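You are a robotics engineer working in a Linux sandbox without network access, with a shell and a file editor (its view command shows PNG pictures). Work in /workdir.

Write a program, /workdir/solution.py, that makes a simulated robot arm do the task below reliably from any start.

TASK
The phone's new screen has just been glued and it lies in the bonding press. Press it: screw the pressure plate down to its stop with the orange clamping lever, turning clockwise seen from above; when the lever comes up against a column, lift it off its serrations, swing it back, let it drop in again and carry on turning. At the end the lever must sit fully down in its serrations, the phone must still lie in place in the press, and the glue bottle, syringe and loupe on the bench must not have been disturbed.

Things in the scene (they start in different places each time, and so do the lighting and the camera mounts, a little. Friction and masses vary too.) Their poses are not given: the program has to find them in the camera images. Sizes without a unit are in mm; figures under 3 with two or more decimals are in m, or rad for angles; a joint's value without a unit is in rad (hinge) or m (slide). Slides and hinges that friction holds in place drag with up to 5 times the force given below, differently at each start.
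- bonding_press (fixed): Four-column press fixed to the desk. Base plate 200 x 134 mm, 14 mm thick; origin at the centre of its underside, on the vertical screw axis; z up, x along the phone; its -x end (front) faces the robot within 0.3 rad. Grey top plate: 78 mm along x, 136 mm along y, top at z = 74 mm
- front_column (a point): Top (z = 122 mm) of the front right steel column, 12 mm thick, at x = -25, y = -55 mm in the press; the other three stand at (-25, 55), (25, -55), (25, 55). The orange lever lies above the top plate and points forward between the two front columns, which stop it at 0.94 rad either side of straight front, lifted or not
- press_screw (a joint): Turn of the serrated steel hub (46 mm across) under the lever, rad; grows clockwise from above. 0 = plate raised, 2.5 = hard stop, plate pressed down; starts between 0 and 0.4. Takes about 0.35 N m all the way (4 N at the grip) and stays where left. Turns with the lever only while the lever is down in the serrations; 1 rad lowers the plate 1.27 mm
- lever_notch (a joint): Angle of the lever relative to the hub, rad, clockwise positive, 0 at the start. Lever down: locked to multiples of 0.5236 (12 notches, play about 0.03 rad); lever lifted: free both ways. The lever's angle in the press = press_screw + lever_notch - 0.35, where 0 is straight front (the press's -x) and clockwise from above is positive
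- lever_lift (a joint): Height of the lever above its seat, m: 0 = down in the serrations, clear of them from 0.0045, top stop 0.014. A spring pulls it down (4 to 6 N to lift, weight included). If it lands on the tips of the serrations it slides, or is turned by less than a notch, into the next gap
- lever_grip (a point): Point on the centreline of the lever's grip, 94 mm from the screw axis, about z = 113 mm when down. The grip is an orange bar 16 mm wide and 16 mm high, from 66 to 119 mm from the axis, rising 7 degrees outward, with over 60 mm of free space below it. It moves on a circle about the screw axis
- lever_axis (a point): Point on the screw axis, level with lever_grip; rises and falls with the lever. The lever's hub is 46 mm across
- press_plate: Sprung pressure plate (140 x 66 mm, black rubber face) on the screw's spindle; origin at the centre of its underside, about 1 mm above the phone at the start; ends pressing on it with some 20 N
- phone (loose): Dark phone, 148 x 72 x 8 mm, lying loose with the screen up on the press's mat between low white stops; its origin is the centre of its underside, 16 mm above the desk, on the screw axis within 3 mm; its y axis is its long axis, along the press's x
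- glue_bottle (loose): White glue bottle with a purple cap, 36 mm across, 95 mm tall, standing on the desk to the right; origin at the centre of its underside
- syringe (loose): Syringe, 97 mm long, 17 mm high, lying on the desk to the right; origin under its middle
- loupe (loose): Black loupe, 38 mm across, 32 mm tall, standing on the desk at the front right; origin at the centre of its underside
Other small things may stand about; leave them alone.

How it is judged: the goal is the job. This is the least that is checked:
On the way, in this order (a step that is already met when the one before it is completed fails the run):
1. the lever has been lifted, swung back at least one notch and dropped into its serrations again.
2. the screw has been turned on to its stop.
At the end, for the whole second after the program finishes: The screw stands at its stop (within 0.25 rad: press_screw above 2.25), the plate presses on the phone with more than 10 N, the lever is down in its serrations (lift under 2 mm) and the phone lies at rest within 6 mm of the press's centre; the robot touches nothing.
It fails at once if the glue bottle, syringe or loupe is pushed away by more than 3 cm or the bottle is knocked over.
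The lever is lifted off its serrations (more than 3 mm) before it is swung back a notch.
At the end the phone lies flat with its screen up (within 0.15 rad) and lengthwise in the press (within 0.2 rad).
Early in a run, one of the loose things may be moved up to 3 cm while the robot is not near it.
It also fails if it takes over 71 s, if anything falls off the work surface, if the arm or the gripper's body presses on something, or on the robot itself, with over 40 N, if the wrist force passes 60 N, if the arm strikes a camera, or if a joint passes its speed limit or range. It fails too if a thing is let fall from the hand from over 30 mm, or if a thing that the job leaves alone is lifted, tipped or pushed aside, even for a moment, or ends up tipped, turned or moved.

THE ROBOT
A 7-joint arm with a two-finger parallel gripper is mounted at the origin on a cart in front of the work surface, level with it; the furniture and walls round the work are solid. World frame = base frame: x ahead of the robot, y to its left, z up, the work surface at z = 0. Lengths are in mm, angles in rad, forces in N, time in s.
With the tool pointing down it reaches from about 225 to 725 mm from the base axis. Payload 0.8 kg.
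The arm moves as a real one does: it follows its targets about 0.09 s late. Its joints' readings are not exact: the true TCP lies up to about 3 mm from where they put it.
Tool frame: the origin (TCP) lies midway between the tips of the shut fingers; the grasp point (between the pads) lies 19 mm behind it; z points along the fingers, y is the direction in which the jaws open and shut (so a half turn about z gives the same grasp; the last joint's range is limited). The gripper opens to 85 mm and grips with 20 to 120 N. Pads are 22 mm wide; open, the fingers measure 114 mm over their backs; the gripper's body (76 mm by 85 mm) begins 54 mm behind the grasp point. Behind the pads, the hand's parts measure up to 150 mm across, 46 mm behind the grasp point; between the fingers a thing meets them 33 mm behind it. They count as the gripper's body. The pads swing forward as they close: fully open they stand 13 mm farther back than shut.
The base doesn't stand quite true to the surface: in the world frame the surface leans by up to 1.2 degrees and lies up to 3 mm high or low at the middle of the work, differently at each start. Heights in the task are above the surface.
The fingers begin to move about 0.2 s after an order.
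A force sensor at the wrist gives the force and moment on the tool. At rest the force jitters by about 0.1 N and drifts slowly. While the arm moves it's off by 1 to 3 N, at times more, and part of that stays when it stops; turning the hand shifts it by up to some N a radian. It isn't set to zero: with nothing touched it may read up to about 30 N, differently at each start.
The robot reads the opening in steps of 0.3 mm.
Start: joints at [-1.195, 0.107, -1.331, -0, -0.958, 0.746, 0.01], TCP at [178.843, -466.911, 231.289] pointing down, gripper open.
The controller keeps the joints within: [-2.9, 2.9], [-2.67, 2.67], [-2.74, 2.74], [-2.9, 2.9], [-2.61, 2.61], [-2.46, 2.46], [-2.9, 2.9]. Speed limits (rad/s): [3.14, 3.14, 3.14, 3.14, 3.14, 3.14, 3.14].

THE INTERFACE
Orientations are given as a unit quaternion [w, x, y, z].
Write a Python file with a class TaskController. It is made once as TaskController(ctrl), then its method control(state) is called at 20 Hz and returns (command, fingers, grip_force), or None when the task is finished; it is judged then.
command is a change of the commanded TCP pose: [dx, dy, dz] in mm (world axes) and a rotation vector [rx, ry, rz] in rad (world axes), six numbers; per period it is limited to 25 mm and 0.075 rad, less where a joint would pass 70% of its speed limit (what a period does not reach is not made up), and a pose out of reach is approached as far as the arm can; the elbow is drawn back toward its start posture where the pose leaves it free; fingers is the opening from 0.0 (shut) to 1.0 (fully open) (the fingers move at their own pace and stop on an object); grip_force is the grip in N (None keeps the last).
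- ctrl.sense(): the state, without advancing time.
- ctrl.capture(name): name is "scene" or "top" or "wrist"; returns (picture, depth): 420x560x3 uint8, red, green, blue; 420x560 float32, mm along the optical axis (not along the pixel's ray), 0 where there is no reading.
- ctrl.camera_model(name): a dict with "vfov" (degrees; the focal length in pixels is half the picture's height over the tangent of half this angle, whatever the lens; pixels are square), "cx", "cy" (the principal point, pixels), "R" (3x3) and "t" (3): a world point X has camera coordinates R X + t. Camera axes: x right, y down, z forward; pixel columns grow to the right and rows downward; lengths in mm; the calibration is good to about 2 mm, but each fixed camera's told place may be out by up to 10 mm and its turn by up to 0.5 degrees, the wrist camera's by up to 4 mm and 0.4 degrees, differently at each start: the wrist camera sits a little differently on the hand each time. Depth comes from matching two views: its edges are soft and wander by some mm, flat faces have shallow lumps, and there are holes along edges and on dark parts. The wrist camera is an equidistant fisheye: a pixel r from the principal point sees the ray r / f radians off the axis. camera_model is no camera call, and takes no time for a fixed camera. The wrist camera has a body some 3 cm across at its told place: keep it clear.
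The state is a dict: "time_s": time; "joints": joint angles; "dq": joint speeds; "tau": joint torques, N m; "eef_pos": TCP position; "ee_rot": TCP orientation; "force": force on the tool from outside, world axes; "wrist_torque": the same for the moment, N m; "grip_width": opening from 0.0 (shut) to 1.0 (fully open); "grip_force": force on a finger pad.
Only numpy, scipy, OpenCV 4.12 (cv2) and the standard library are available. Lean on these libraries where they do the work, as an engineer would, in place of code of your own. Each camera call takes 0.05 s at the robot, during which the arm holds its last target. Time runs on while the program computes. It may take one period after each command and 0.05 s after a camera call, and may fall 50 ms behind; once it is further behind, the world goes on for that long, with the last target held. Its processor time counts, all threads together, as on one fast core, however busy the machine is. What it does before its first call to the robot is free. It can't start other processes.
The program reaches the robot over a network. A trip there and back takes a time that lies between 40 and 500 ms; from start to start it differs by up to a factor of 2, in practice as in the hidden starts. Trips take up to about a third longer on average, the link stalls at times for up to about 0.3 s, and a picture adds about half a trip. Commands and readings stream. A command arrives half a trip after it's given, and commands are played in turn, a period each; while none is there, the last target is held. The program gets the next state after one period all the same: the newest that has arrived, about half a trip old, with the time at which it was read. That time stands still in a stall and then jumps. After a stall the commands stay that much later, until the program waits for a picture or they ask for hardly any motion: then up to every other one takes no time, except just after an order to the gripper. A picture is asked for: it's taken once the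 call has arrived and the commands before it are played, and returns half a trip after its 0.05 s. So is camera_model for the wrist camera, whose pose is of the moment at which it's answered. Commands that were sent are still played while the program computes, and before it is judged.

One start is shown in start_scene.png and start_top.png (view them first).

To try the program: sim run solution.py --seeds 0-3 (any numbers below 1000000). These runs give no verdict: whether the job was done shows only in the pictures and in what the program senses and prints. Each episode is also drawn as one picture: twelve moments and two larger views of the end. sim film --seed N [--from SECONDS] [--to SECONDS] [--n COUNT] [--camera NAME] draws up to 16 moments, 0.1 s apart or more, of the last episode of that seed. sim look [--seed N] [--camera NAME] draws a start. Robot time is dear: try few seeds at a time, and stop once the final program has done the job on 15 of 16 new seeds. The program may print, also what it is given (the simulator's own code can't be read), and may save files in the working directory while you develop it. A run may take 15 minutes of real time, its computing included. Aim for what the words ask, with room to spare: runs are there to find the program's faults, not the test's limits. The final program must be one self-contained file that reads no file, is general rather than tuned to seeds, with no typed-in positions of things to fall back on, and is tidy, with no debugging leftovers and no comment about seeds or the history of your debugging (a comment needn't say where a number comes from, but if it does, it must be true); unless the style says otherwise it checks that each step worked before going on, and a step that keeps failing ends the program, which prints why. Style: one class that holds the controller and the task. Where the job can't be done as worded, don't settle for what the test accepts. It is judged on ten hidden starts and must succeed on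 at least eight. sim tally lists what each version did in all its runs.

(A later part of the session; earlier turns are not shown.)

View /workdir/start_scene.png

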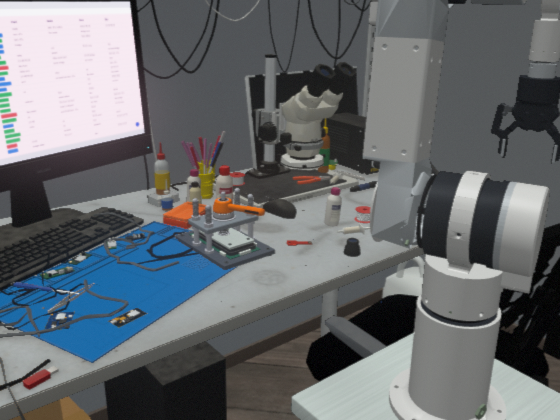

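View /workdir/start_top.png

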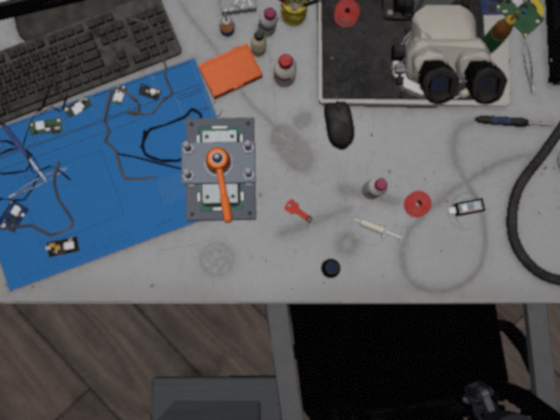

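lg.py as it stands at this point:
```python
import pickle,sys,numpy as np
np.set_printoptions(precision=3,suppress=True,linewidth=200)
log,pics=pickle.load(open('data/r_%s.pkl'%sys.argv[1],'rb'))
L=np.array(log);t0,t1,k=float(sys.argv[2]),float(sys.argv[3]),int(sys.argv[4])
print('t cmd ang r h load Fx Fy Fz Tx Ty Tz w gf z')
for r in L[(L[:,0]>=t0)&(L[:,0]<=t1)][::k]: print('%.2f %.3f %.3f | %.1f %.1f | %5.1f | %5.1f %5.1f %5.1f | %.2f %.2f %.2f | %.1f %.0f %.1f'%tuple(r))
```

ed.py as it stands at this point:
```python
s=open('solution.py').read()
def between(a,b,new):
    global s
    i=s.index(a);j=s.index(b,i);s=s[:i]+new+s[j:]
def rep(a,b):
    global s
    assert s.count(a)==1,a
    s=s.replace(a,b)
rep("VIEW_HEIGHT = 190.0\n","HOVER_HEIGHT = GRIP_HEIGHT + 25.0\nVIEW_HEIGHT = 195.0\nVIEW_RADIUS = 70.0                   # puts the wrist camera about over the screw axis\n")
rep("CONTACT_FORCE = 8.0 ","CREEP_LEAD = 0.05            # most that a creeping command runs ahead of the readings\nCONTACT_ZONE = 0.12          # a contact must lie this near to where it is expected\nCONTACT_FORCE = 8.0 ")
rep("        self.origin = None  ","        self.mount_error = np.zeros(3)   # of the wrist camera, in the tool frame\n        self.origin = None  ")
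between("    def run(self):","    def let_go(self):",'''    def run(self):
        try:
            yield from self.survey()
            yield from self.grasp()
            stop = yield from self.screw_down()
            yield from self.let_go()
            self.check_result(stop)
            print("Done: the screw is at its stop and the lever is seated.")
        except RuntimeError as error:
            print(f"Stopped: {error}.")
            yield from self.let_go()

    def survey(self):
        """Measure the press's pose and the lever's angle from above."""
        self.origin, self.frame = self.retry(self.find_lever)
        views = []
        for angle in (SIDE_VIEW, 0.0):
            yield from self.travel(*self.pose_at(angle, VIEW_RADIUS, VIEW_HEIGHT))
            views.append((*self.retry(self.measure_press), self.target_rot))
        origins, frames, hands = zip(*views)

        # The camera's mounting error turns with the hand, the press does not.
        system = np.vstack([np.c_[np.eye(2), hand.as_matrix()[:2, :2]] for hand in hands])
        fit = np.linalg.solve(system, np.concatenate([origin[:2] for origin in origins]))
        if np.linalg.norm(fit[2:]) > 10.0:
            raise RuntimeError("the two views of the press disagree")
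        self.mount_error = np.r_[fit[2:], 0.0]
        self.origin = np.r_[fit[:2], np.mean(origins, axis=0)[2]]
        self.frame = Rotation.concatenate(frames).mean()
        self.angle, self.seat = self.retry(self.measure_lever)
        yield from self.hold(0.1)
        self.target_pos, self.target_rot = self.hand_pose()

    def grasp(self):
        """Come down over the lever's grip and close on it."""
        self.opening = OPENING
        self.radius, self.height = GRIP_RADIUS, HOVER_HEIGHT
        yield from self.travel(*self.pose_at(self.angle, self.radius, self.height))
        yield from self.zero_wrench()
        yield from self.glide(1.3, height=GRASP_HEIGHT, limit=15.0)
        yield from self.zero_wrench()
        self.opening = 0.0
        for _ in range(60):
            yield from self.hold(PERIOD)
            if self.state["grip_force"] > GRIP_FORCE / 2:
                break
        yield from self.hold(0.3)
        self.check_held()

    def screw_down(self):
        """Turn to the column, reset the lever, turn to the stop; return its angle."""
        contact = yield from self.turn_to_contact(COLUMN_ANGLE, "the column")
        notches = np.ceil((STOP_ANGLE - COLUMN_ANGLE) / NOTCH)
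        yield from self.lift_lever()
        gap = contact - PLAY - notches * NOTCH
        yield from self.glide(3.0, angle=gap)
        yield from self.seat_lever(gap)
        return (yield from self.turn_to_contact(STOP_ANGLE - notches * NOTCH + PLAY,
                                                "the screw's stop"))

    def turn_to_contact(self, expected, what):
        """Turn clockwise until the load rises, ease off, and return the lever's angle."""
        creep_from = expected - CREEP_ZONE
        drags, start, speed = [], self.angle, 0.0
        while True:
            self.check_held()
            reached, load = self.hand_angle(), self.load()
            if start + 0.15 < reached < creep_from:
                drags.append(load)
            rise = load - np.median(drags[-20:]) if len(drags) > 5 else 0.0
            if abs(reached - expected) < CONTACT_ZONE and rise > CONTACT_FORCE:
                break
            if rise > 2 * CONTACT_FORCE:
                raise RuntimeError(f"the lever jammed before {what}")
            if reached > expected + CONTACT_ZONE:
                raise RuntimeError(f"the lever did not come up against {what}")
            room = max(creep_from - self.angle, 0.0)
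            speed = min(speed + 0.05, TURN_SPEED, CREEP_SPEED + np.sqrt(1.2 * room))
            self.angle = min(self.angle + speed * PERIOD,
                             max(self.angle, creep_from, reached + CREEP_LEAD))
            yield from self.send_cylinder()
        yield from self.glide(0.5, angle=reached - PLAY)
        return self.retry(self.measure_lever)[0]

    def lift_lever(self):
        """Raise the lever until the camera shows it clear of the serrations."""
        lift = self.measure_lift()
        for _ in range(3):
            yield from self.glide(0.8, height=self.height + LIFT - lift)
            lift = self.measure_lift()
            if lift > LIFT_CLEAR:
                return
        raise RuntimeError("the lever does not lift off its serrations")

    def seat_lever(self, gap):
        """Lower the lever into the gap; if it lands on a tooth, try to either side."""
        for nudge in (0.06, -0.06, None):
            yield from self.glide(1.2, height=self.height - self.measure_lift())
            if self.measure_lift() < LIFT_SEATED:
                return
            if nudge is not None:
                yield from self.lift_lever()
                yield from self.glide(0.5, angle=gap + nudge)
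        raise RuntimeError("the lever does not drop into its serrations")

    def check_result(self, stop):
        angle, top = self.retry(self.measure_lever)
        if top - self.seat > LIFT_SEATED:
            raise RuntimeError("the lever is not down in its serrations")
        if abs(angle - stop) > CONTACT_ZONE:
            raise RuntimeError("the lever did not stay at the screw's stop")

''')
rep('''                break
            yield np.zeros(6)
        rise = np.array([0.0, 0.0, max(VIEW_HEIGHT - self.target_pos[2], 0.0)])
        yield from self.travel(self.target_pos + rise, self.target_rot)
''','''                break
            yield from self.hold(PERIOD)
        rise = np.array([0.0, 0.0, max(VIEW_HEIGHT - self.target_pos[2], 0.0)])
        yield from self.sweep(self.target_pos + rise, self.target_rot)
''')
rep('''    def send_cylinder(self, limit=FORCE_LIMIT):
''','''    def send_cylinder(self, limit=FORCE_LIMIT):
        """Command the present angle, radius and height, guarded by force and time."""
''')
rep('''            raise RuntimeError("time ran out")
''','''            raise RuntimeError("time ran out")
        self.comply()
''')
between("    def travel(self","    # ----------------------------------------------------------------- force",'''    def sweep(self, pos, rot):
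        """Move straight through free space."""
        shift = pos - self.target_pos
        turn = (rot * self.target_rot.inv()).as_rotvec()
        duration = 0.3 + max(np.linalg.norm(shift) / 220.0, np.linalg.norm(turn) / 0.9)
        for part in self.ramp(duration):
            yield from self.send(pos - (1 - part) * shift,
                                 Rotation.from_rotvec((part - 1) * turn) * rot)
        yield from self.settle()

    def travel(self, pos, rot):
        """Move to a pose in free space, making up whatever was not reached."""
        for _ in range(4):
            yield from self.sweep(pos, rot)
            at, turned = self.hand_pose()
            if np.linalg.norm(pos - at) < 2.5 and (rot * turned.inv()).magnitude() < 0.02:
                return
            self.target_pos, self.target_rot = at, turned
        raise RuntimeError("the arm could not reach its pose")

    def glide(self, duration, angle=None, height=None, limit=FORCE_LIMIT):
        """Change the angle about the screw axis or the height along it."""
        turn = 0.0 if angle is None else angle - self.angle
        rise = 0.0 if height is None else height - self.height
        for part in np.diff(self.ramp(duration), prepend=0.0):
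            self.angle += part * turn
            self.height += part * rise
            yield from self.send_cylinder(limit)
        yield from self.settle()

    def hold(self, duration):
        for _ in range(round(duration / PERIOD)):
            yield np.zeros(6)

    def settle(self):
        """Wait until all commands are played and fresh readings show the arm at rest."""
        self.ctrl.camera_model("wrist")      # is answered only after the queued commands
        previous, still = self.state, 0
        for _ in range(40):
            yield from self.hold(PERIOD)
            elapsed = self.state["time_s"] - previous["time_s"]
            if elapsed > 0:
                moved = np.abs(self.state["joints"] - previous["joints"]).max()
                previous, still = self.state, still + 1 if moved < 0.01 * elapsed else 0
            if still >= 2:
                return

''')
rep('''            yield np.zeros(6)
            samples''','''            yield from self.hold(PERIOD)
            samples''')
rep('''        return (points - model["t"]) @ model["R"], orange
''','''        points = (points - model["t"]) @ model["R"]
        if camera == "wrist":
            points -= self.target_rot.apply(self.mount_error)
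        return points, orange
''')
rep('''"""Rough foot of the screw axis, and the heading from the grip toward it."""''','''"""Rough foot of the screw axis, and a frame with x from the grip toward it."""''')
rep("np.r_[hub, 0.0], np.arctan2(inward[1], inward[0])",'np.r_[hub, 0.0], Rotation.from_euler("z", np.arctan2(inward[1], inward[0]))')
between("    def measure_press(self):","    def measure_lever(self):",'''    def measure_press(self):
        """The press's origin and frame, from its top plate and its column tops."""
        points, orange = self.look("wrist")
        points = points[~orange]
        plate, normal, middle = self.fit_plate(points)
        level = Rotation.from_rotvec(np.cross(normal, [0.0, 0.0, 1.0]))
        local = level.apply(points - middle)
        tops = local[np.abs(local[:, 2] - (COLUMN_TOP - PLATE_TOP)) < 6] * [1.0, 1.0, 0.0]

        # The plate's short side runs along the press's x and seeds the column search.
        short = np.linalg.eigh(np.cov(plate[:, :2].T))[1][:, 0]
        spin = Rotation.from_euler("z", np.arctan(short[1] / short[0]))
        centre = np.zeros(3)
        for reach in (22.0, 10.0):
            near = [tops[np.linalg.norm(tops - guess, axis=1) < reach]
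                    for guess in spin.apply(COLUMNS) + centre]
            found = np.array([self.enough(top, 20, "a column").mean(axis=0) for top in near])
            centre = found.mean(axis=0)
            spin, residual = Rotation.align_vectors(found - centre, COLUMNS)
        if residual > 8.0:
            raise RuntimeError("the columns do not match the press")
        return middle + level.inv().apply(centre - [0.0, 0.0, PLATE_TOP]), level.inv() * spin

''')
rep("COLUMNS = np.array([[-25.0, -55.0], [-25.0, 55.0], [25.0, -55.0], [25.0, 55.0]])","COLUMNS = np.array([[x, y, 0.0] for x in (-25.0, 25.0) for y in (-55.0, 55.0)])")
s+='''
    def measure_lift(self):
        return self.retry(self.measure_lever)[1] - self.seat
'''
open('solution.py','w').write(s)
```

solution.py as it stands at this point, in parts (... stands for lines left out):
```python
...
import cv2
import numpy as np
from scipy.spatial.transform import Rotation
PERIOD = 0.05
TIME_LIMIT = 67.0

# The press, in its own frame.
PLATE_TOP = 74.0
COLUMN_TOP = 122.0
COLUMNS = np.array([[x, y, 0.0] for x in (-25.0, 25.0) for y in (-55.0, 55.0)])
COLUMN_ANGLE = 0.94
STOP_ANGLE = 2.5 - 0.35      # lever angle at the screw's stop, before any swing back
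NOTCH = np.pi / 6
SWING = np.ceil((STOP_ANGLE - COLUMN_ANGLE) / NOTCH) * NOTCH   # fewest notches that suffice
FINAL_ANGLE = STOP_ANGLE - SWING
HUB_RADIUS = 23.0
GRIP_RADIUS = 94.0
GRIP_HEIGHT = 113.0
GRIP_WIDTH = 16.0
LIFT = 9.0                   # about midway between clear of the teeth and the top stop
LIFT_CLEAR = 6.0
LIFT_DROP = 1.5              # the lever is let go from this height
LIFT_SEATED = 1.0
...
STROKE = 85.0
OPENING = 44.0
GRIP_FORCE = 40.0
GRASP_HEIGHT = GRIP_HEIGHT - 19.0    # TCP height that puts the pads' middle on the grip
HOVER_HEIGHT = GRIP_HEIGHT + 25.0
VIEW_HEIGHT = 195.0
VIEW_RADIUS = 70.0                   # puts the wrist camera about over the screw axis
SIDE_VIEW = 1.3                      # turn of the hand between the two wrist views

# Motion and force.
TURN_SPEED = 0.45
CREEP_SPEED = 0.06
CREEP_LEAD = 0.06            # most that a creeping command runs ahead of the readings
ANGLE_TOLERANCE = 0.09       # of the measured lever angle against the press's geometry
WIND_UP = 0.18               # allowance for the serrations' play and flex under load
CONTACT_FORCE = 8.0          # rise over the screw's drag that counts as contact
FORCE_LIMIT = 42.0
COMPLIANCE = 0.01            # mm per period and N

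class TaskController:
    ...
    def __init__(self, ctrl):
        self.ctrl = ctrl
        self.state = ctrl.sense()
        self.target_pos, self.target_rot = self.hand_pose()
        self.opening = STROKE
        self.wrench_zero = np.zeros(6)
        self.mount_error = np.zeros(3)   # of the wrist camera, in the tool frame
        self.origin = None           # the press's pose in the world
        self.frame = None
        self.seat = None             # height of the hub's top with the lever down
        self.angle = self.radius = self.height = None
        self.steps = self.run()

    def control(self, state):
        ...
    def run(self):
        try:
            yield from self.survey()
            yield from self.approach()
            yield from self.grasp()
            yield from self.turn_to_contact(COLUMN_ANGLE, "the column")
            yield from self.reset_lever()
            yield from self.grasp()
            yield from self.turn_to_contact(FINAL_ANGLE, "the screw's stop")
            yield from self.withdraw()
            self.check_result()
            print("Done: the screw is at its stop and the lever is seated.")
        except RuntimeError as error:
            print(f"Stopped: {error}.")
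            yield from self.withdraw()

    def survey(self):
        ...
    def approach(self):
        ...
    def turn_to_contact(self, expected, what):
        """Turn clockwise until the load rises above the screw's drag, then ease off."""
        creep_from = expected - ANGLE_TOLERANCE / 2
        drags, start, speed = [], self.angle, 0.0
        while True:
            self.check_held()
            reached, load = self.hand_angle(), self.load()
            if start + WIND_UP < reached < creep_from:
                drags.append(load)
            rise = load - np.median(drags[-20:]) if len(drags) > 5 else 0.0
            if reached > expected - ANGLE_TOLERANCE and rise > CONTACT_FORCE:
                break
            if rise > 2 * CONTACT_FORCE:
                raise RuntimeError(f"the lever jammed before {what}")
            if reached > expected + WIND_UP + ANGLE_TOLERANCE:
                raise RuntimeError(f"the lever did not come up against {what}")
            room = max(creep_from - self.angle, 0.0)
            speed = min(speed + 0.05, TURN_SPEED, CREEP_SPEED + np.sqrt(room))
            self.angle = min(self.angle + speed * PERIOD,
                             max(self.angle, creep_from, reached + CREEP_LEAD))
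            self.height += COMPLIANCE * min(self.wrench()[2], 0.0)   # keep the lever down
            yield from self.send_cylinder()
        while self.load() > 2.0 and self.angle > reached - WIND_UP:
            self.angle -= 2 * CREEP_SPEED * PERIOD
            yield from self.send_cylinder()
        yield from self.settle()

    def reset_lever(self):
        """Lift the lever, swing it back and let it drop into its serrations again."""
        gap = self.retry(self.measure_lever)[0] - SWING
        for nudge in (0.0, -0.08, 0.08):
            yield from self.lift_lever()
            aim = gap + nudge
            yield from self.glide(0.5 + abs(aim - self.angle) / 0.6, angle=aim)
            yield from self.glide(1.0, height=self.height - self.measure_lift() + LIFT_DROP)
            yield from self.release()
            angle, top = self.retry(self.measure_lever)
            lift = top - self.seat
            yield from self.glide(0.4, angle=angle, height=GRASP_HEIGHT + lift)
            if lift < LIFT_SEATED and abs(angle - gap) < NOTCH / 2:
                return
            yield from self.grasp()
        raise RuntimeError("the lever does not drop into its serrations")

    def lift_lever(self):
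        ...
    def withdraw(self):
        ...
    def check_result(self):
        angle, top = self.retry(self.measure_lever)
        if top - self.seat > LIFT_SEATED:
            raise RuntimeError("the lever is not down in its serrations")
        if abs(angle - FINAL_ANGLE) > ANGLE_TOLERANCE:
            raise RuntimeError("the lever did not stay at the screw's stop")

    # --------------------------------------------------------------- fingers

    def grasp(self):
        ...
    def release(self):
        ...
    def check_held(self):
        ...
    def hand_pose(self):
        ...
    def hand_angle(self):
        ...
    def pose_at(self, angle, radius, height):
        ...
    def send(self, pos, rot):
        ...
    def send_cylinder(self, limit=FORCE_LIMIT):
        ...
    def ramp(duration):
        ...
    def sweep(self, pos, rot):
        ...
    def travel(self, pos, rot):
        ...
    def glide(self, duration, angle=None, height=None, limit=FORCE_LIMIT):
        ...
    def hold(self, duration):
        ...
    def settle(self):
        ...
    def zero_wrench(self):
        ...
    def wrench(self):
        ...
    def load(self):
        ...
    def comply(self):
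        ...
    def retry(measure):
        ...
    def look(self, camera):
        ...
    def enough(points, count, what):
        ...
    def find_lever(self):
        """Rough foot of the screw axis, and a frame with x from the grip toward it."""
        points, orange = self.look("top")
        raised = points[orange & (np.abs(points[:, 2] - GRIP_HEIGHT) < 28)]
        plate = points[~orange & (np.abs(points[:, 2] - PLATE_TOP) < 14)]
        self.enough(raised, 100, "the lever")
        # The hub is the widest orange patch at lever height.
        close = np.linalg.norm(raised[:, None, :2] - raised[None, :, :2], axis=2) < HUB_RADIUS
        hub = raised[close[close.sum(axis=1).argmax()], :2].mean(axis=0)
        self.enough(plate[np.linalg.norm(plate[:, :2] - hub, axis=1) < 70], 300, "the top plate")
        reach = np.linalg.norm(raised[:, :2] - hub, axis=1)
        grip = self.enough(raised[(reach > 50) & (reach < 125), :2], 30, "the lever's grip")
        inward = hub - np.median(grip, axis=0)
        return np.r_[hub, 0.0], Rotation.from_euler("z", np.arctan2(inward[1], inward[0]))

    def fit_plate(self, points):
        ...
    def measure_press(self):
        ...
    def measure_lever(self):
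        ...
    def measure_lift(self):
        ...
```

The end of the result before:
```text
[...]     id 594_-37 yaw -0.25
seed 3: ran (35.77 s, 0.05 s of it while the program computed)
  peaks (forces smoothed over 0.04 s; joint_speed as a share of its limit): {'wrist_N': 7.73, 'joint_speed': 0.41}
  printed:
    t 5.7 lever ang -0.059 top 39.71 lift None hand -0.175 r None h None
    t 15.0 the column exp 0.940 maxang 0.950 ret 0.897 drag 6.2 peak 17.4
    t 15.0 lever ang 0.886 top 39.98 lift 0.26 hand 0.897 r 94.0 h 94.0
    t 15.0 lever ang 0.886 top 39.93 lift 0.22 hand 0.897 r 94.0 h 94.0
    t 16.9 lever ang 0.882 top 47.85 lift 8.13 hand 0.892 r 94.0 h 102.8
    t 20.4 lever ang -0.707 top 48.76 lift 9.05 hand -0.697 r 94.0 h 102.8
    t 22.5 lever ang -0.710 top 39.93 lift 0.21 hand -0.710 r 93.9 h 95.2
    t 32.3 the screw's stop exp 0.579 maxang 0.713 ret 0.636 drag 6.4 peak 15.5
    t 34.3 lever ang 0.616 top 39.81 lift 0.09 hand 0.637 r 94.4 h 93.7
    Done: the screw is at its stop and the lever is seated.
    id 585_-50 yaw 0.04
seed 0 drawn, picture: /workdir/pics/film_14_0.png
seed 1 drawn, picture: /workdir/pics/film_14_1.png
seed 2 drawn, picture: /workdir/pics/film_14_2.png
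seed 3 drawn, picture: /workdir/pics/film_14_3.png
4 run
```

```bash
cd /workdir; python3 lg.py 613_-43 22 38 5; sim film --seed 0 --from 14 --to 39 --n 16 --camera wrist
```

```text
t cmd ang r h load Fx Fy Fz Tx Ty Tz w gf z
22.41 -0.695 -0.695 | 93.7 102.9 |  -0.3 |   5.8   1.0  -5.1 | 0.23 -0.84 0.07 | 15.0 44 104.2
22.66 -0.695 -0.696 | 93.7 100.8 |  -0.3 |   5.4   1.1  -5.0 | 0.24 -0.81 0.07 | 15.0 44 104.1
22.91 -0.695 -0.697 | 93.6 97.7 |  -0.5 |   4.7   1.6  -4.6 | 0.31 -0.68 0.10 | 15.0 44 102.8
23.16 -0.695 -0.697 | 93.6 95.3 |  -0.4 |   4.4   1.5  -4.7 | 0.31 -0.68 0.11 | 15.0 44 99.7
23.47 -0.695 -0.697 | 93.6 94.8 |  -0.1 |   4.4   1.5  -4.4 | 0.33 -0.68 0.13 | 15.0 44 97.6
23.72 -0.695 -0.697 | 93.6 94.8 |  -0.3 |   4.4   1.6  -4.2 | 0.33 -0.67 0.12 | 15.0 44 97.6
23.97 -0.695 -0.714 | 93.6 94.8 |  -1.0 |  -0.5   0.7  -0.5 | 0.04 -0.02 -0.03 | 41.9 0 97.6
24.06 -0.695 -0.719 | 93.6 94.8 |   0.3 |  -0.5  -0.7  -0.8 | -0.07 -0.03 -0.04 | 43.9 0 96.1
24.77 -0.705 -0.695 | 93.6 94.6 |  -0.4 |  -0.5   0.1   0.1 | -0.04 -0.04 -0.03 | 43.9 0 94.6
25.02 -0.728 -0.700 | 93.6 94.2 |   0.1 |  -0.1  -0.5  -0.6 | -0.04 -0.05 -0.04 | 43.9 0 93.0
25.33 -0.728 -0.725 | 93.6 94.2 |  -0.3 |  -0.4  -0.1  -0.3 | -0.05 -0.05 -0.04 | 43.9 0 93.6
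25.58 -0.728 -0.727 | 93.6 94.2 |   0.2 |   0.1  -0.1  -0.0 | -0.00 0.01 0.01 | 43.9 0 93.8
25.83 -0.728 -0.727 | 93.6 94.2 |   0.2 |  -0.0  -0.1   0.2 | 0.01 0.01 0.00 | 39.3 0 93.9
26.08 -0.728 -0.729 | 93.6 94.2 |  -0.2 |  -0.2  -0.2   0.6 | -0.08 0.03 -0.04 | 15.0 45 93.9
26.33 -0.726 -0.729 | 93.6 94.2 |   0.2 |  -0.4  -0.6   0.2 | -0.11 0.05 -0.04 | 15.0 45 93.9
26.58 -0.676 -0.724 | 93.6 94.2 |   0.6 |  -0.6   0.3   0.6 | 0.12 0.03 0.09 | 15.0 45 93.9
26.83 -0.571 -0.667 | 93.6 94.2 |   3.8 |  -1.7  -0.6  -0.7 | -0.14 0.23 0.30 | 15.0 45 94.1
26.92 -0.458 -0.645 | 93.6 94.1 |   9.5 |  -1.3  -2.8  -1.1 | -0.56 0.37 0.63 | 15.0 45 94.2
27.33 -0.346 -0.529 | 93.6 94.1 |  10.7 |  -0.7  -2.6  -1.4 | -0.56 0.28 0.77 | 15.0 45 94.1
27.58 -0.233 -0.417 | 93.6 94.1 |  10.8 |  -0.6  -2.6  -0.8 | -0.57 0.24 0.77 | 15.0 45 94.1
27.83 -0.121 -0.303 | 93.6 94.0 |  10.6 |  -0.7  -2.4  -0.9 | -0.59 0.21 0.77 | 15.0 45 94.0
28.08 -0.008 -0.190 | 93.6 94.0 |  11.2 |   0.1  -2.8  -0.2 | -0.58 0.17 0.79 | 15.0 45 93.9
28.32 0.104 -0.081 | 93.6 93.9 |  11.3 |   1.3  -2.5  -0.7 | -0.55 -0.14 0.83 | 15.0 45 93.7
28.42 0.217 -0.038 | 93.6 93.9 |  10.8 |   0.4  -2.6  -0.5 | -0.54 -0.09 0.77 | 15.0 45 93.7
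28.83 0.329 0.129 | 93.6 93.9 |  12.7 |   1.2  -2.9  -0.9 | -0.46 -0.11 0.92 | 15.0 46 93.6
29.08 0.438 0.242 | 93.6 93.8 |  10.9 |   0.9  -1.6   0.0 | -0.43 -0.12 0.87 | 15.0 45 93.6
29.33 0.515 0.356 | 93.6 93.8 |  10.0 |   1.1  -1.0   0.7 | -0.39 -0.16 0.84 | 15.0 45 93.5
29.58 0.534 0.450 | 93.6 93.8 |  12.7 |   0.3  -2.2   0.3 | -0.45 -0.16 0.99 | 15.0 46 93.4
29.82 0.546 0.517 | 93.6 93.8 |   9.9 |   0.2  -0.7   0.8 | -0.41 -0.11 0.87 | 15.0 45 93.4
30.08 0.561 0.536 | 93.6 93.8 |  10.6 |   0.2  -1.4   0.8 | -0.44 -0.01 0.86 | 15.0 45 93.4
30.33 0.576 0.552 | 93.6 93.8 |  11.2 |  -0.6  -1.9   1.3 | -0.50 0.09 0.87 | 15.0 46 93.4
30.58 0.591 0.565 | 93.6 93.8 |  11.4 |  -0.9  -2.3   1.4 | -0.56 0.18 0.86 | 15.0 46 93.4
30.82 0.606 0.579 | 93.6 93.8 |  11.5 |  -1.7  -2.4   2.0 | -0.62 0.26 0.86 | 15.0 46 93.4
31.08 0.621 0.595 | 93.6 93.8 |  12.3 |  -2.1  -3.0   1.9 | -0.69 0.35 0.87 | 15.0 46 93.4
31.33 0.636 0.613 | 93.6 93.8 |  11.3 |  -2.7  -2.7   2.4 | -0.73 0.45 0.81 | 15.0 46 93.5
31.57 0.651 0.628 | 93.6 93.8 |  11.5 |  -2.9  -3.2   2.6 | -0.79 0.46 0.78 | 15.0 46 93.4
31.82 0.666 0.642 | 93.6 93.8 |  11.0 |  -3.0  -2.9   2.4 | -0.79 0.56 0.76 | 15.0 45 93.5
32.08 0.681 0.658 | 93.6 93.8 |  11.0 |  -3.5  -3.0   2.4 | -0.82 0.52 0.75 | 15.0 45 93.4
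32.33 0.696 0.673 | 93.6 93.8 |  11.5 |  -3.6  -3.4   2.2 | -0.82 0.54 0.76 | 15.0 45 93.4
32.58 0.711 0.688 | 93.6 93.8 |  11.7 |  -3.2  -3.3   2.3 | -0.83 0.54 0.79 | 15.0 45 93.5
32.83 0.726 0.702 | 93.6 93.8 |  11.8 |  -3.4  -3.6   2.5 | -0.84 0.49 0.77 | 15.0 45 93.4
33.08 0.741 0.711 | 93.6 93.8 |  14.0 |  -3.4  -4.0   2.9 | -0.94 0.43 0.94 | 15.0 46 93.3
33.33 0.756 0.719 | 93.6 93.8 |  15.9 |  -2.9  -4.4   2.7 | -1.04 0.53 1.08 | 15.0 47 93.2
33.58 0.771 0.727 | 93.6 93.8 |  18.2 |  -3.0  -5.3   2.7 | -1.16 0.41 1.22 | 15.0 48 93.0
33.83 0.750 0.734 | 93.6 93.8 |  20.1 |  -2.6  -5.9   3.2 | -1.24 0.50 1.33 | 15.0 50 92.9
34.08 0.720 0.739 | 93.6 93.8 |  19.9 |  -2.9  -6.5   3.4 | -1.25 0.50 1.26 | 15.0 49 92.9
34.33 0.690 0.727 | 93.6 93.8 |  14.7 |  -2.8  -5.3   2.4 | -1.20 0.47 0.89 | 15.0 46 93.3
34.58 0.660 0.709 | 93.6 93.8 |  10.4 |  -3.4  -4.0   2.4 | -1.00 0.51 0.60 | 15.0 45 93.4
34.83 0.630 0.689 | 93.6 93.8 |   6.3 |  -4.0  -2.7   2.4 | -0.74 0.74 0.34 | 15.0 45 93.5
35.08 0.606 0.668 | 93.6 93.8 |   1.8 |  -3.7  -1.4   1.1 | -0.59 0.76 0.04 | 15.0 45 93.5
35.58 0.606 0.617 | 93.6 93.8 |   0.4 |  -4.6  -0.2   1.1 | -0.23 0.97 0.02 | 15.0 45 93.7
35.83 0.606 0.615 | 93.6 93.8 |   0.5 |  -5.4  -0.0   1.2 | -0.17 1.05 0.05 | 15.0 45 93.7
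36.08 0.606 0.611 | 93.6 93.8 |   1.0 |  -0.1  -0.1   0.3 | -0.12 0.15 0.09 | 34.6 0 94.6
36.39 0.606 0.596 | 93.6 93.8 |   0.4 |  -0.0   0.5  -0.3 | -0.04 0.14 0.08 | 43.9 0 94.1
36.64 0.606 0.579 | 93.6 93.8 |   0.2 |   0.4   0.8  -1.1 | -0.02 0.12 0.09 | 43.9 0 94.4
36.89 0.606 0.600 | 93.6 93.8 |  -0.1 |   0.0   1.0  -0.3 | -0.01 0.12 0.08 | 43.9 0 128.7
37.14 0.606 0.619 | 93.6 93.8 |   0.5 |  -0.0   0.4   0.8 | -0.04 0.13 0.08 | 43.9 0 175.3
37.46 0.606 0.610 | 93.6 93.8 |   0.2 |   0.2   0.6  -0.2 | -0.04 0.13 0.08 | 43.9 0 187.4
37.70 0.606 0.612 | 93.6 93.8 |   0.3 |   0.2   0.6  -0.1 | -0.04 0.14 0.08 | 43.9 0 187.7
picture: /workdir/pics/part_0_0.png
```

View /workdir/pics/part_0_0.png

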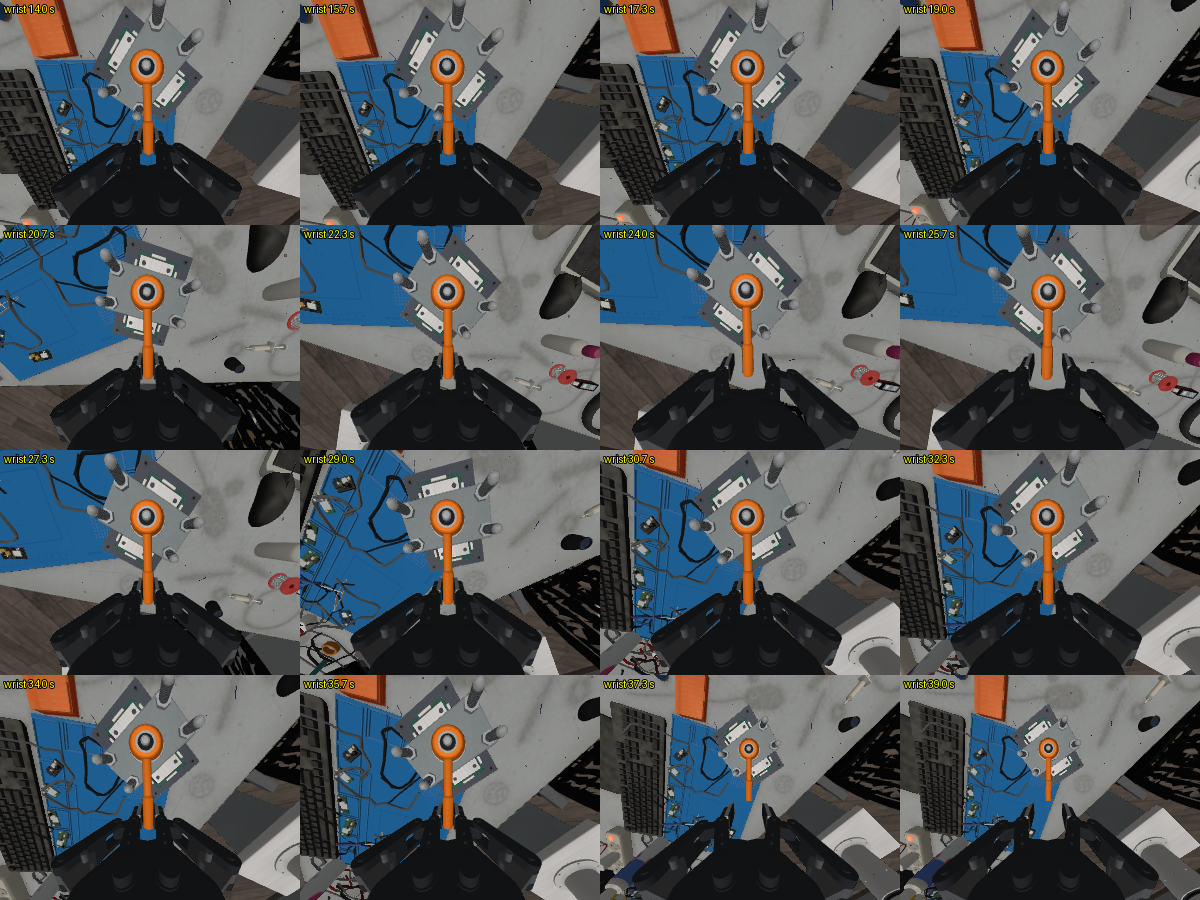

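```bash
cd /workdir; cat > ed3.py <<'E'
exec(open('ed.py').read().split('rep("VIEW_HEIGHT')[0])
rep("CREEP_LEAD = 0.06 ","CREEP_LEAD = 0.08 ")
rep("np.abs(points[:, 2] - PLATE_TOP) < 14","np.abs(points[:, 2] - PLATE_TOP) < 22")
rep('''            print("Done: the screw is at its stop and the lever is seated.")
''','')
rep('''did not stay at the screw's stop")
''','''did not stay at the screw's stop")
        print(f"Done: screw at {angle + SWING + LEVER_OFFSET:.2f} rad, "
              f"lever {top - self.seat:.1f} mm above its seat.")
''')
rep('''STOP_ANGLE = 2.5 - 0.35      # lever angle at the screw's stop, before any swing back
''','''SCREW_STOP = 2.5
LEVER_OFFSET = 0.35          # screw's turn minus lever's angle, before any swing back
STOP_ANGLE = SCREW_STOP - LEVER_OFFSET
''')
rep('''        while self.load() > 2.0''','''        print(f"Met {what} at {reached:.2f} rad, against a drag of {load - rise:.0f} N.")
        while self.load() > 2.0''')
rep('''< NOTCH / 2:
''','''< NOTCH / 2:
                print(f"Lever dropped in again at {angle:.2f} rad.")
''')
rep('''        self.origin = None           # the press's pose in the world
        self.frame = None
        self.seat = None             # height''','''        self.origin = self.frame = None  # the press's pose in the world
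        self.seat = None                 # height''')
open('solution.py','w').write(s)
E
python3 ed3.py; cat solution.py; sim run solution.py --seeds 100-107 | grep -v drawn
```

```text
"""Screw the bonding press down to its stop with the ratcheting clamping lever.

The top camera finds the press roughly and two wrist views measure it. The hand
then holds the lever's grip from above and moves in cylinder coordinates about
the screw axis: angle (clockwise from straight front), radius and height.
Lengths are in mm, angles in rad, forces in N and times in s.
"""
import cv2
import numpy as np
from scipy.spatial.transform import Rotation

PERIOD = 0.05
TIME_LIMIT = 67.0

# The press, in its own frame.
PLATE_TOP = 74.0
COLUMN_TOP = 122.0
COLUMNS = np.array([[x, y, 0.0] for x in (-25.0, 25.0) for y in (-55.0, 55.0)])
COLUMN_ANGLE = 0.94
SCREW_STOP = 2.5
LEVER_OFFSET = 0.35          # screw's turn minus lever's angle, before any swing back
STOP_ANGLE = SCREW_STOP - LEVER_OFFSET
NOTCH = np.pi / 6
SWING = np.ceil((STOP_ANGLE - COLUMN_ANGLE) / NOTCH) * NOTCH   # fewest notches that suffice
FINAL_ANGLE = STOP_ANGLE - SWING
HUB_RADIUS = 23.0
GRIP_RADIUS = 94.0
GRIP_HEIGHT = 113.0
GRIP_WIDTH = 16.0
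LIFT = 9.0                   # about midway between clear of the teeth and the top stop
LIFT_CLEAR = 6.0
LIFT_DROP = 1.5              # the lever is let go from this height
LIFT_SEATED = 1.0

# The hand.
STROKE = 85.0
OPENING = 44.0
GRIP_FORCE = 40.0
GRASP_HEIGHT = GRIP_HEIGHT - 19.0    # TCP height that puts the pads' middle on the grip
HOVER_HEIGHT = GRIP_HEIGHT + 25.0
VIEW_HEIGHT = 195.0
VIEW_RADIUS = 70.0                   # puts the wrist camera about over the screw axis
SIDE_VIEW = 1.3                      # turn of the hand between the two wrist views

# Motion and force.
TURN_SPEED = 0.45
CREEP_SPEED = 0.06
CREEP_LEAD = 0.08            # most that a creeping command runs ahead of the readings
ANGLE_TOLERANCE = 0.09       # of the measured lever angle against the press's geometry
WIND_UP = 0.18               # allowance for the serrations' play and flex under load
CONTACT_FORCE = 8.0          # rise over the screw's drag that counts as contact
FORCE_LIMIT = 42.0
COMPLIANCE = 0.01            # mm per period and N


class TaskController:
    """Runs the task as a generator that yields one TCP command per period."""

    def __init__(self, ctrl):
        self.ctrl = ctrl
        self.state = ctrl.sense()
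        self.target_pos, self.target_rot = self.hand_pose()
        self.opening = STROKE
        self.wrench_zero = np.zeros(6)
        self.mount_error = np.zeros(3)   # of the wrist camera, in the tool frame
        self.origin = self.frame = None  # the press's pose in the world
        self.seat = None                 # height of the hub's top with the lever down
        self.angle = self.radius = self.height = None
        self.steps = self.run()

    def control(self, state):
        self.state = state
        command = next(self.steps, None)
        if command is None:
            return None
        return command, self.opening / STROKE, GRIP_FORCE

    # ------------------------------------------------------------------ task

    def run(self):
        try:
            yield from self.survey()
            yield from self.approach()
            yield from self.grasp()
            yield from self.turn_to_contact(COLUMN_ANGLE, "the column")
            yield from self.reset_lever()
            yield from self.grasp()
            yield from self.turn_to_contact(FINAL_ANGLE, "the screw's stop")
            yield from self.withdraw()
            self.check_result()
        except RuntimeError as error:
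            print(f"Stopped: {error}.")
            yield from self.withdraw()

    def survey(self):
        """Measure the press's pose and the lever's angle from above."""
        self.origin, self.frame = self.retry(self.find_lever)
        views = []
        for angle in (SIDE_VIEW, 0.0):
            yield from self.travel(*self.pose_at(angle, VIEW_RADIUS, VIEW_HEIGHT))
            views.append((*self.retry(self.measure_press), self.target_rot))
        origins, frames, hands = zip(*views)

        # The camera's mounting error turns with the hand, the press does not.
        system = np.vstack([np.c_[np.eye(2), hand.as_matrix()[:2, :2]] for hand in hands])
        fit = np.linalg.solve(system, np.concatenate([origin[:2] for origin in origins]))
        if np.linalg.norm(fit[2:]) > 10.0:
            raise RuntimeError("the two views of the press disagree")
        self.mount_error = np.r_[fit[2:], 0.0]
        self.origin = np.r_[fit[:2], np.mean(origins, axis=0)[2]]
        self.frame = Rotation.concatenate(frames).mean()
        self.angle, self.seat = self.retry(self.measure_lever)
        yield from self.hold(0.1)
        self.target_pos, self.target_rot = self.hand_pose()

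    def approach(self):
        """Bring the open fingers down on both sides of the lever's grip."""
        self.opening = OPENING
        self.radius, self.height = GRIP_RADIUS, HOVER_HEIGHT
        yield from self.travel(*self.pose_at(self.angle, self.radius, self.height))
        yield from self.zero_wrench()
        yield from self.glide(1.3, height=GRASP_HEIGHT, limit=15.0)

    def turn_to_contact(self, expected, what):
        """Turn clockwise until the load rises above the screw's drag, then ease off."""
        creep_from = expected - ANGLE_TOLERANCE / 2
        drags, start, speed = [], self.angle, 0.0
        while True:
            self.check_held()
            reached, load = self.hand_angle(), self.load()
            if start + WIND_UP < reached < creep_from:
                drags.append(load)
            rise = load - np.median(drags[-20:]) if len(drags) > 5 else 0.0
            if reached > expected - ANGLE_TOLERANCE and rise > CONTACT_FORCE:
                break
            if rise > 2 * CONTACT_FORCE:
                raise RuntimeError(f"the lever jammed before {what}")
            if reached > expected + WIND_UP + ANGLE_TOLERANCE:
                raise RuntimeError(f"the lever did not come up against {what}")
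            room = max(creep_from - self.angle, 0.0)
            speed = min(speed + 0.05, TURN_SPEED, CREEP_SPEED + np.sqrt(room))
            self.angle = min(self.angle + speed * PERIOD,
                             max(self.angle, creep_from, reached + CREEP_LEAD))
            self.height += COMPLIANCE * min(self.wrench()[2], 0.0)   # keep the lever down
            yield from self.send_cylinder()
        print(f"Met {what} at {reached:.2f} rad, against a drag of {load - rise:.0f} N.")
        while self.load() > 2.0 and self.angle > reached - WIND_UP:
            self.angle -= 2 * CREEP_SPEED * PERIOD
            yield from self.send_cylinder()
        yield from self.settle()

    def reset_lever(self):
        """Lift the lever, swing it back and let it drop into its serrations again."""
        gap = self.retry(self.measure_lever)[0] - SWING
        for nudge in (0.0, -0.08, 0.08):
            yield from self.lift_lever()
            aim = gap + nudge
            yield from self.glide(0.5 + abs(aim - self.angle) / 0.6, angle=aim)
            yield from self.glide(1.0, height=self.height - self.measure_lift() + LIFT_DROP)
            yield from self.release()
            angle, top = self.retry(self.measure_lever)
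            lift = top - self.seat
            yield from self.glide(0.4, angle=angle, height=GRASP_HEIGHT + lift)
            if lift < LIFT_SEATED and abs(angle - gap) < NOTCH / 2:
                print(f"Lever dropped in again at {angle:.2f} rad.")
                return
            yield from self.grasp()
        raise RuntimeError("the lever does not drop into its serrations")

    def lift_lever(self):
        """Raise the lever until the camera shows it clear of the serrations."""
        lift = self.measure_lift()
        for _ in range(3):
            yield from self.glide(1.0, height=self.height + LIFT - lift)
            yield from self.hold(0.3)
            lift = self.measure_lift()
            if lift > LIFT_CLEAR:
                return
        raise RuntimeError("the lever does not lift off its serrations")

    def withdraw(self):
        """Let go and rise clear of the press."""
        yield from self.release()
        rise = np.array([0.0, 0.0, max(VIEW_HEIGHT - self.target_pos[2], 0.0)])
        yield from self.sweep(self.target_pos + rise, self.target_rot)

    def check_result(self):
        angle, top = self.retry(self.measure_lever)
        if top - self.seat > LIFT_SEATED:
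            raise RuntimeError("the lever is not down in its serrations")
        if abs(angle - FINAL_ANGLE) > ANGLE_TOLERANCE:
            raise RuntimeError("the lever did not stay at the screw's stop")
        print(f"Done: screw at {angle + SWING + LEVER_OFFSET:.2f} rad, "
              f"lever {top - self.seat:.1f} mm above its seat.")

    # --------------------------------------------------------------- fingers

    def grasp(self):
        yield from self.zero_wrench()
        self.opening = 0.0
        for _ in range(60):
            yield from self.hold(PERIOD)
            if self.state["grip_force"] > GRIP_FORCE / 2:
                break
        yield from self.hold(0.3)
        self.check_held()

    def release(self):
        self.opening = OPENING
        for _ in range(40):
            if self.state["grip_width"] * STROKE > OPENING - 5:
                break
            yield from self.hold(PERIOD)
        yield from self.settle()

    def check_held(self):
        if abs(self.state["grip_width"] * STROKE - GRIP_WIDTH) > 6.0:
            raise RuntimeError("the lever is not between the fingers")

    # ---------------------------------------------------------------- motion

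    def hand_pose(self):
        return (np.array(self.state["eef_pos"]),
                Rotation.from_quat(np.roll(self.state["ee_rot"], -1)))

    def hand_angle(self):
        x, y, _ = self.frame.inv().apply(self.state["eef_pos"] - self.origin)
        return np.arctan2(y, -x)

    def pose_at(self, angle, radius, height):
        """Hand pointing down, jaws across the lever, camera toward the screw axis."""
        turn = self.frame * Rotation.from_euler("z", -angle)
        return (self.origin + turn.apply([-radius, 0.0, height]),
                turn * Rotation.from_euler("x", np.pi))

    def send(self, pos, rot):
        command = np.r_[pos - self.target_pos, (rot * self.target_rot.inv()).as_rotvec()]
        self.target_pos, self.target_rot = pos, rot
        yield command

    def send_cylinder(self, limit=FORCE_LIMIT):
        """Command the present angle, radius and height, guarded by force and time."""
        force = np.linalg.norm(self.wrench()[:3])
        if force > limit:
            raise RuntimeError(f"the hand met a force of {force:.0f} N")
        if self.state["time_s"] > TIME_LIMIT:
            raise RuntimeError("time ran out")
        self.comply()
        yield from self.send(*self.pose_at(self.angle, self.radius, self.height))

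    @staticmethod
    def ramp(duration):
        """Fractions of a move, one per period, with a soft start and end."""
        count = max(int(np.ceil(duration / PERIOD)), 1)
        return 0.5 - 0.5 * np.cos(np.pi * np.arange(1, count + 1) / count)

    def sweep(self, pos, rot):
        """Move straight through free space."""
        shift = pos - self.target_pos
        turn = (rot * self.target_rot.inv()).as_rotvec()
        duration = 0.3 + max(np.linalg.norm(shift) / 220.0, np.linalg.norm(turn) / 0.9)
        for part in self.ramp(duration):
            yield from self.send(pos - (1 - part) * shift,
                                 Rotation.from_rotvec((part - 1) * turn) * rot)
        yield from self.settle()

    def travel(self, pos, rot):
        """Move to a pose in free space, making up whatever was not reached."""
        for _ in range(4):
            yield from self.sweep(pos, rot)
            at, turned = self.hand_pose()
            if np.linalg.norm(pos - at) < 2.5 and (rot * turned.inv()).magnitude() < 0.02:
                return
            self.target_pos, self.target_rot = at, turned
        raise RuntimeError("the arm could not reach its pose")

    def glide(self, duration, angle=None, height=None, limit=FORCE_LIMIT):
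        """Change the angle about the screw axis or the height along it."""
        turn = 0.0 if angle is None else angle - self.angle
        rise = 0.0 if height is None else height - self.height
        for part in np.diff(self.ramp(duration), prepend=0.0):
            self.angle += part * turn
            self.height += part * rise
            yield from self.send_cylinder(limit)
        yield from self.settle()

    def hold(self, duration):
        for _ in range(round(duration / PERIOD)):
            yield np.zeros(6)

    def settle(self):
        """Wait until all commands are played and fresh readings show the arm at rest."""
        self.ctrl.camera_model("wrist")      # is answered only after the queued commands
        previous, still = self.state, 0
        for _ in range(40):
            yield from self.hold(PERIOD)
            elapsed = self.state["time_s"] - previous["time_s"]
            if elapsed > 0:
                moved = np.abs(self.state["joints"] - previous["joints"]).max()
                previous, still = self.state, still + 1 if moved < 0.01 * elapsed else 0
            if still >= 2:
                return

    # ----------------------------------------------------------------- force

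    def zero_wrench(self):
        samples = []
        for _ in range(4):
            yield from self.hold(PERIOD)
            samples.append(np.r_[self.state["force"], self.state["wrist_torque"]])
        self.wrench_zero = np.mean(samples, axis=0)

    def wrench(self):
        """Force and moment on the hand: x toward the axis, y clockwise, z up."""
        raw = np.r_[self.state["force"], self.state["wrist_torque"]] - self.wrench_zero
        turn = self.frame * Rotation.from_euler("z", -self.hand_angle())
        return turn.inv().apply(raw.reshape(2, 3)).ravel()

    def load(self):
        """The moment that resists clockwise turning, as a force at the grip."""
        wrench = self.wrench()
        return -wrench[1] + 1000.0 * wrench[5] / GRIP_RADIUS

    def comply(self):
        """Give way to forces along the lever, and to the seat pushing up."""
        along, _, up = self.wrench()[:3]
        self.radius -= COMPLIANCE * (along - np.clip(along, -4.0, 4.0))
        self.height += COMPLIANCE * max(up - 5.0, 0.0)

    # ---------------------------------------------------------------- vision

    @staticmethod
    def retry(measure):
        for _ in range(2):
            try:
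                return measure()
            except RuntimeError:
                pass
        return measure()

    def look(self, camera):
        """World points of one picture, and which of them are orange."""
        picture, depth = self.ctrl.capture(camera)
        model = self.ctrl.camera_model(camera)
        focal = depth.shape[0] / 2 / np.tan(np.radians(model["vfov"]) / 2)
        rows, cols = np.nonzero(depth > 0)
        rays = np.c_[cols - model["cx"], rows - model["cy"]] / focal
        if camera == "wrist":
            off_axis = np.maximum(np.linalg.norm(rays, axis=1, keepdims=True), 1e-9)
            rays *= np.tan(off_axis) / off_axis
        points = np.c_[rays, np.ones(len(rays))] * depth[rows, cols, None]
        hsv = cv2.cvtColor(picture, cv2.COLOR_RGB2HSV)
        orange = cv2.inRange(hsv, (4, 110, 50), (24, 255, 255))[rows, cols] > 0
        points = (points - model["t"]) @ model["R"]
        if camera == "wrist":
            points -= self.target_rot.apply(self.mount_error)
        return points, orange

    @staticmethod
    def enough(points, count, what):
        if len(points) < count:
            raise RuntimeError(f"{what} could not be seen")
        return points

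    def find_lever(self):
        """Rough foot of the screw axis, and a frame with x from the grip toward it."""
        points, orange = self.look("top")
        raised = points[orange & (np.abs(points[:, 2] - GRIP_HEIGHT) < 28)]
        plate = points[~orange & (np.abs(points[:, 2] - PLATE_TOP) < 22)]
        self.enough(raised, 100, "the lever")
        # The hub is the widest orange patch at lever height.
        close = np.linalg.norm(raised[:, None, :2] - raised[None, :, :2], axis=2) < HUB_RADIUS
        hub = raised[close[close.sum(axis=1).argmax()], :2].mean(axis=0)
        self.enough(plate[np.linalg.norm(plate[:, :2] - hub, axis=1) < 70], 300, "the top plate")
        reach = np.linalg.norm(raised[:, :2] - hub, axis=1)
        grip = self.enough(raised[(reach > 50) & (reach < 125), :2], 30, "the lever's grip")
        inward = hub - np.median(grip, axis=0)
        return np.r_[hub, 0.0], Rotation.from_euler("z", np.arctan2(inward[1], inward[0]))

    def fit_plate(self, points):
        """The top plate's points, its upward normal and its middle."""
        reach = np.linalg.norm(points[:, :2] - self.origin[:2], axis=1)
        plate = points[(reach > HUB_RADIUS + 6) & (reach < 100)
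                       & (np.abs(points[:, 2] - self.origin[2] - PLATE_TOP) < 15)]
        self.enough(plate, 1000, "the top plate")
        normal, middle = np.array([0.0, 0.0, 1.0]), np.median(plate, axis=0)
        for tolerance in (4.0, 2.5, 2.0):
            flat = self.enough(plate[np.abs((plate - middle) @ normal) < tolerance],
                               1000, "the top plate")
            middle = flat.mean(axis=0)
            normal = np.linalg.eigh(np.cov(flat.T))[1][:, 0]
            normal *= np.sign(normal[2])
        return flat, normal, middle

    def measure_press(self):
        """The press's origin and frame, from its top plate and its column tops."""
        points, orange = self.look("wrist")
        points = points[~orange]
        plate, normal, middle = self.fit_plate(points)
        level = Rotation.from_rotvec(np.cross(normal, [0.0, 0.0, 1.0]))
        local = level.apply(points - middle)
        tops = local[np.abs(local[:, 2] - (COLUMN_TOP - PLATE_TOP)) < 6] * [1.0, 1.0, 0.0]

        # The plate's short side runs along the press's x and seeds the column search.
        short = np.linalg.eigh(np.cov(plate[:, :2].T))[1][:, 0]
        spin = Rotation.from_euler("z", np.arctan(short[1] / short[0]))
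        centre = np.zeros(3)
        for reach in (22.0, 10.0):
            near = [tops[np.linalg.norm(tops - guess, axis=1) < reach]
                    for guess in spin.apply(COLUMNS) + centre]
            found = np.array([self.enough(top, 20, "a column").mean(axis=0) for top in near])
            centre = found.mean(axis=0)
            spin, residual = Rotation.align_vectors(found - centre, COLUMNS)
        if residual > 8.0:
            raise RuntimeError("the columns do not match the press")
        return middle + level.inv().apply(centre - [0.0, 0.0, PLATE_TOP]), level.inv() * spin

    def measure_lever(self):
        """The lever's angle, and the height of its hub's top over the top plate."""
        points, orange = self.look("wrist")
        _, normal, middle = self.fit_plate(points[~orange])
        lever = points[orange]
        over_plate = (lever - middle) @ normal
        local = self.frame.inv().apply(lever - self.origin)
        reach = np.linalg.norm(local[:, :2], axis=1)
        raised = (over_plate > 20) & (over_plate < 70)
        hub = self.enough(over_plate[raised & (reach < HUB_RADIUS - 3)], 100, "the lever's hub")
        grip = self.enough(local[raised & (reach > 60) & (reach < 115)], 100, "the lever's grip")
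        return np.median(np.arctan2(grip[:, 1], -grip[:, 0])), np.median(hub)

    def measure_lift(self):
        return self.retry(self.measure_lever)[1] - self.seat
seed 100: ran (39.16 s, 0.1 s of it while the program computed)
  peaks (forces smoothed over 0.04 s; joint_speed as a share of its limit): {'wrist_N': 11.13, 'joint_speed': 0.39}
  printed:
    Met the column at 0.94 rad, against a drag of 11 N.
    Lever dropped in again at -0.70 rad.
    Met the screw's stop at 0.72 rad, against a drag of 12 N.
    Done: screw at 2.54 rad, lever 0.0 mm above its seat.
seed 101: ran (40.06 s, 0.1 s of it while the program computed)
  peaks (forces smoothed over 0.04 s; joint_speed as a share of its limit): {'wrist_N': 11.81, 'joint_speed': 0.4}
  printed:
    Met the column at 0.95 rad, against a drag of 16 N.
    Lever dropped in again at -0.78 rad.
    Met the screw's stop at 0.72 rad, against a drag of 16 N.
    Done: screw at 2.47 rad, lever -0.0 mm above its seat.
seed 102: ran (37.71 s, 0.06 s of it while the program computed)
  peaks (forces smoothed over 0.04 s; joint_speed as a share of its limit): {'wrist_N': 9.54, 'joint_speed': 0.39}
  printed:
    Met the column at 0.95 rad, against a drag of 8 N.
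    Lever dropped in again at -0.69 rad.
    Met the screw's stop at 0.71 rad, against a drag of 8 N.
    Done: screw at 2.54 rad, lever 0.1 mm above its seat.
seed 103: ran (2.42 s, 0.06 s of it while the program computed)
  peaks (forces smoothed over 0.04 s; joint_speed as a share of its limit): {'wrist_N': 0.16, 'joint_speed': 0.0}
  printed:
    Stopped: the top plate could not be seen.
seed 104: ran (2.53 s, 0.05 s of it while the program computed)
  peaks (forces smoothed over 0.04 s; joint_speed as a share of its limit): {'wrist_N': 0.6, 'joint_speed': 0.01}
  printed:
    Stopped: the top plate could not be seen.
seed 105: ran (41.01 s, 0.12 s of it while the program computed)
  peaks (forces smoothed over 0.04 s; joint_speed as a share of its limit): {'wrist_N': 10.73, 'joint_speed': 0.4}
  printed:
    Met the column at 0.95 rad, against a drag of 11 N.
    Lever dropped in again at -0.71 rad.
    Met the screw's stop at 0.73 rad, against a drag of 12 N.
    Done: screw at 2.53 rad, lever -1.3 mm above its seat.
seed 106: ran (38.45 s)
  peaks (forces smoothed over 0.04 s; joint_speed as a share of its limit): {'wrist_N': 9.09, 'joint_speed': 0.41}
  printed:
    Met the column at 0.95 rad, against a drag of 6 N.
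    Lever dropped in again at -0.70 rad.
    Met the screw's stop at 0.70 rad, against a drag of 6 N.
    Done: screw at 2.53 rad, lever 0.1 mm above its seat.
seed 107: ran (2.58 s)
  peaks (forces smoothed over 0.04 s; joint_speed as a share of its limit): {'wrist_N': 0.57, 'joint_speed': 0.01}
  printed:
    Stopped: the top plate could not be seen.
8 run
```

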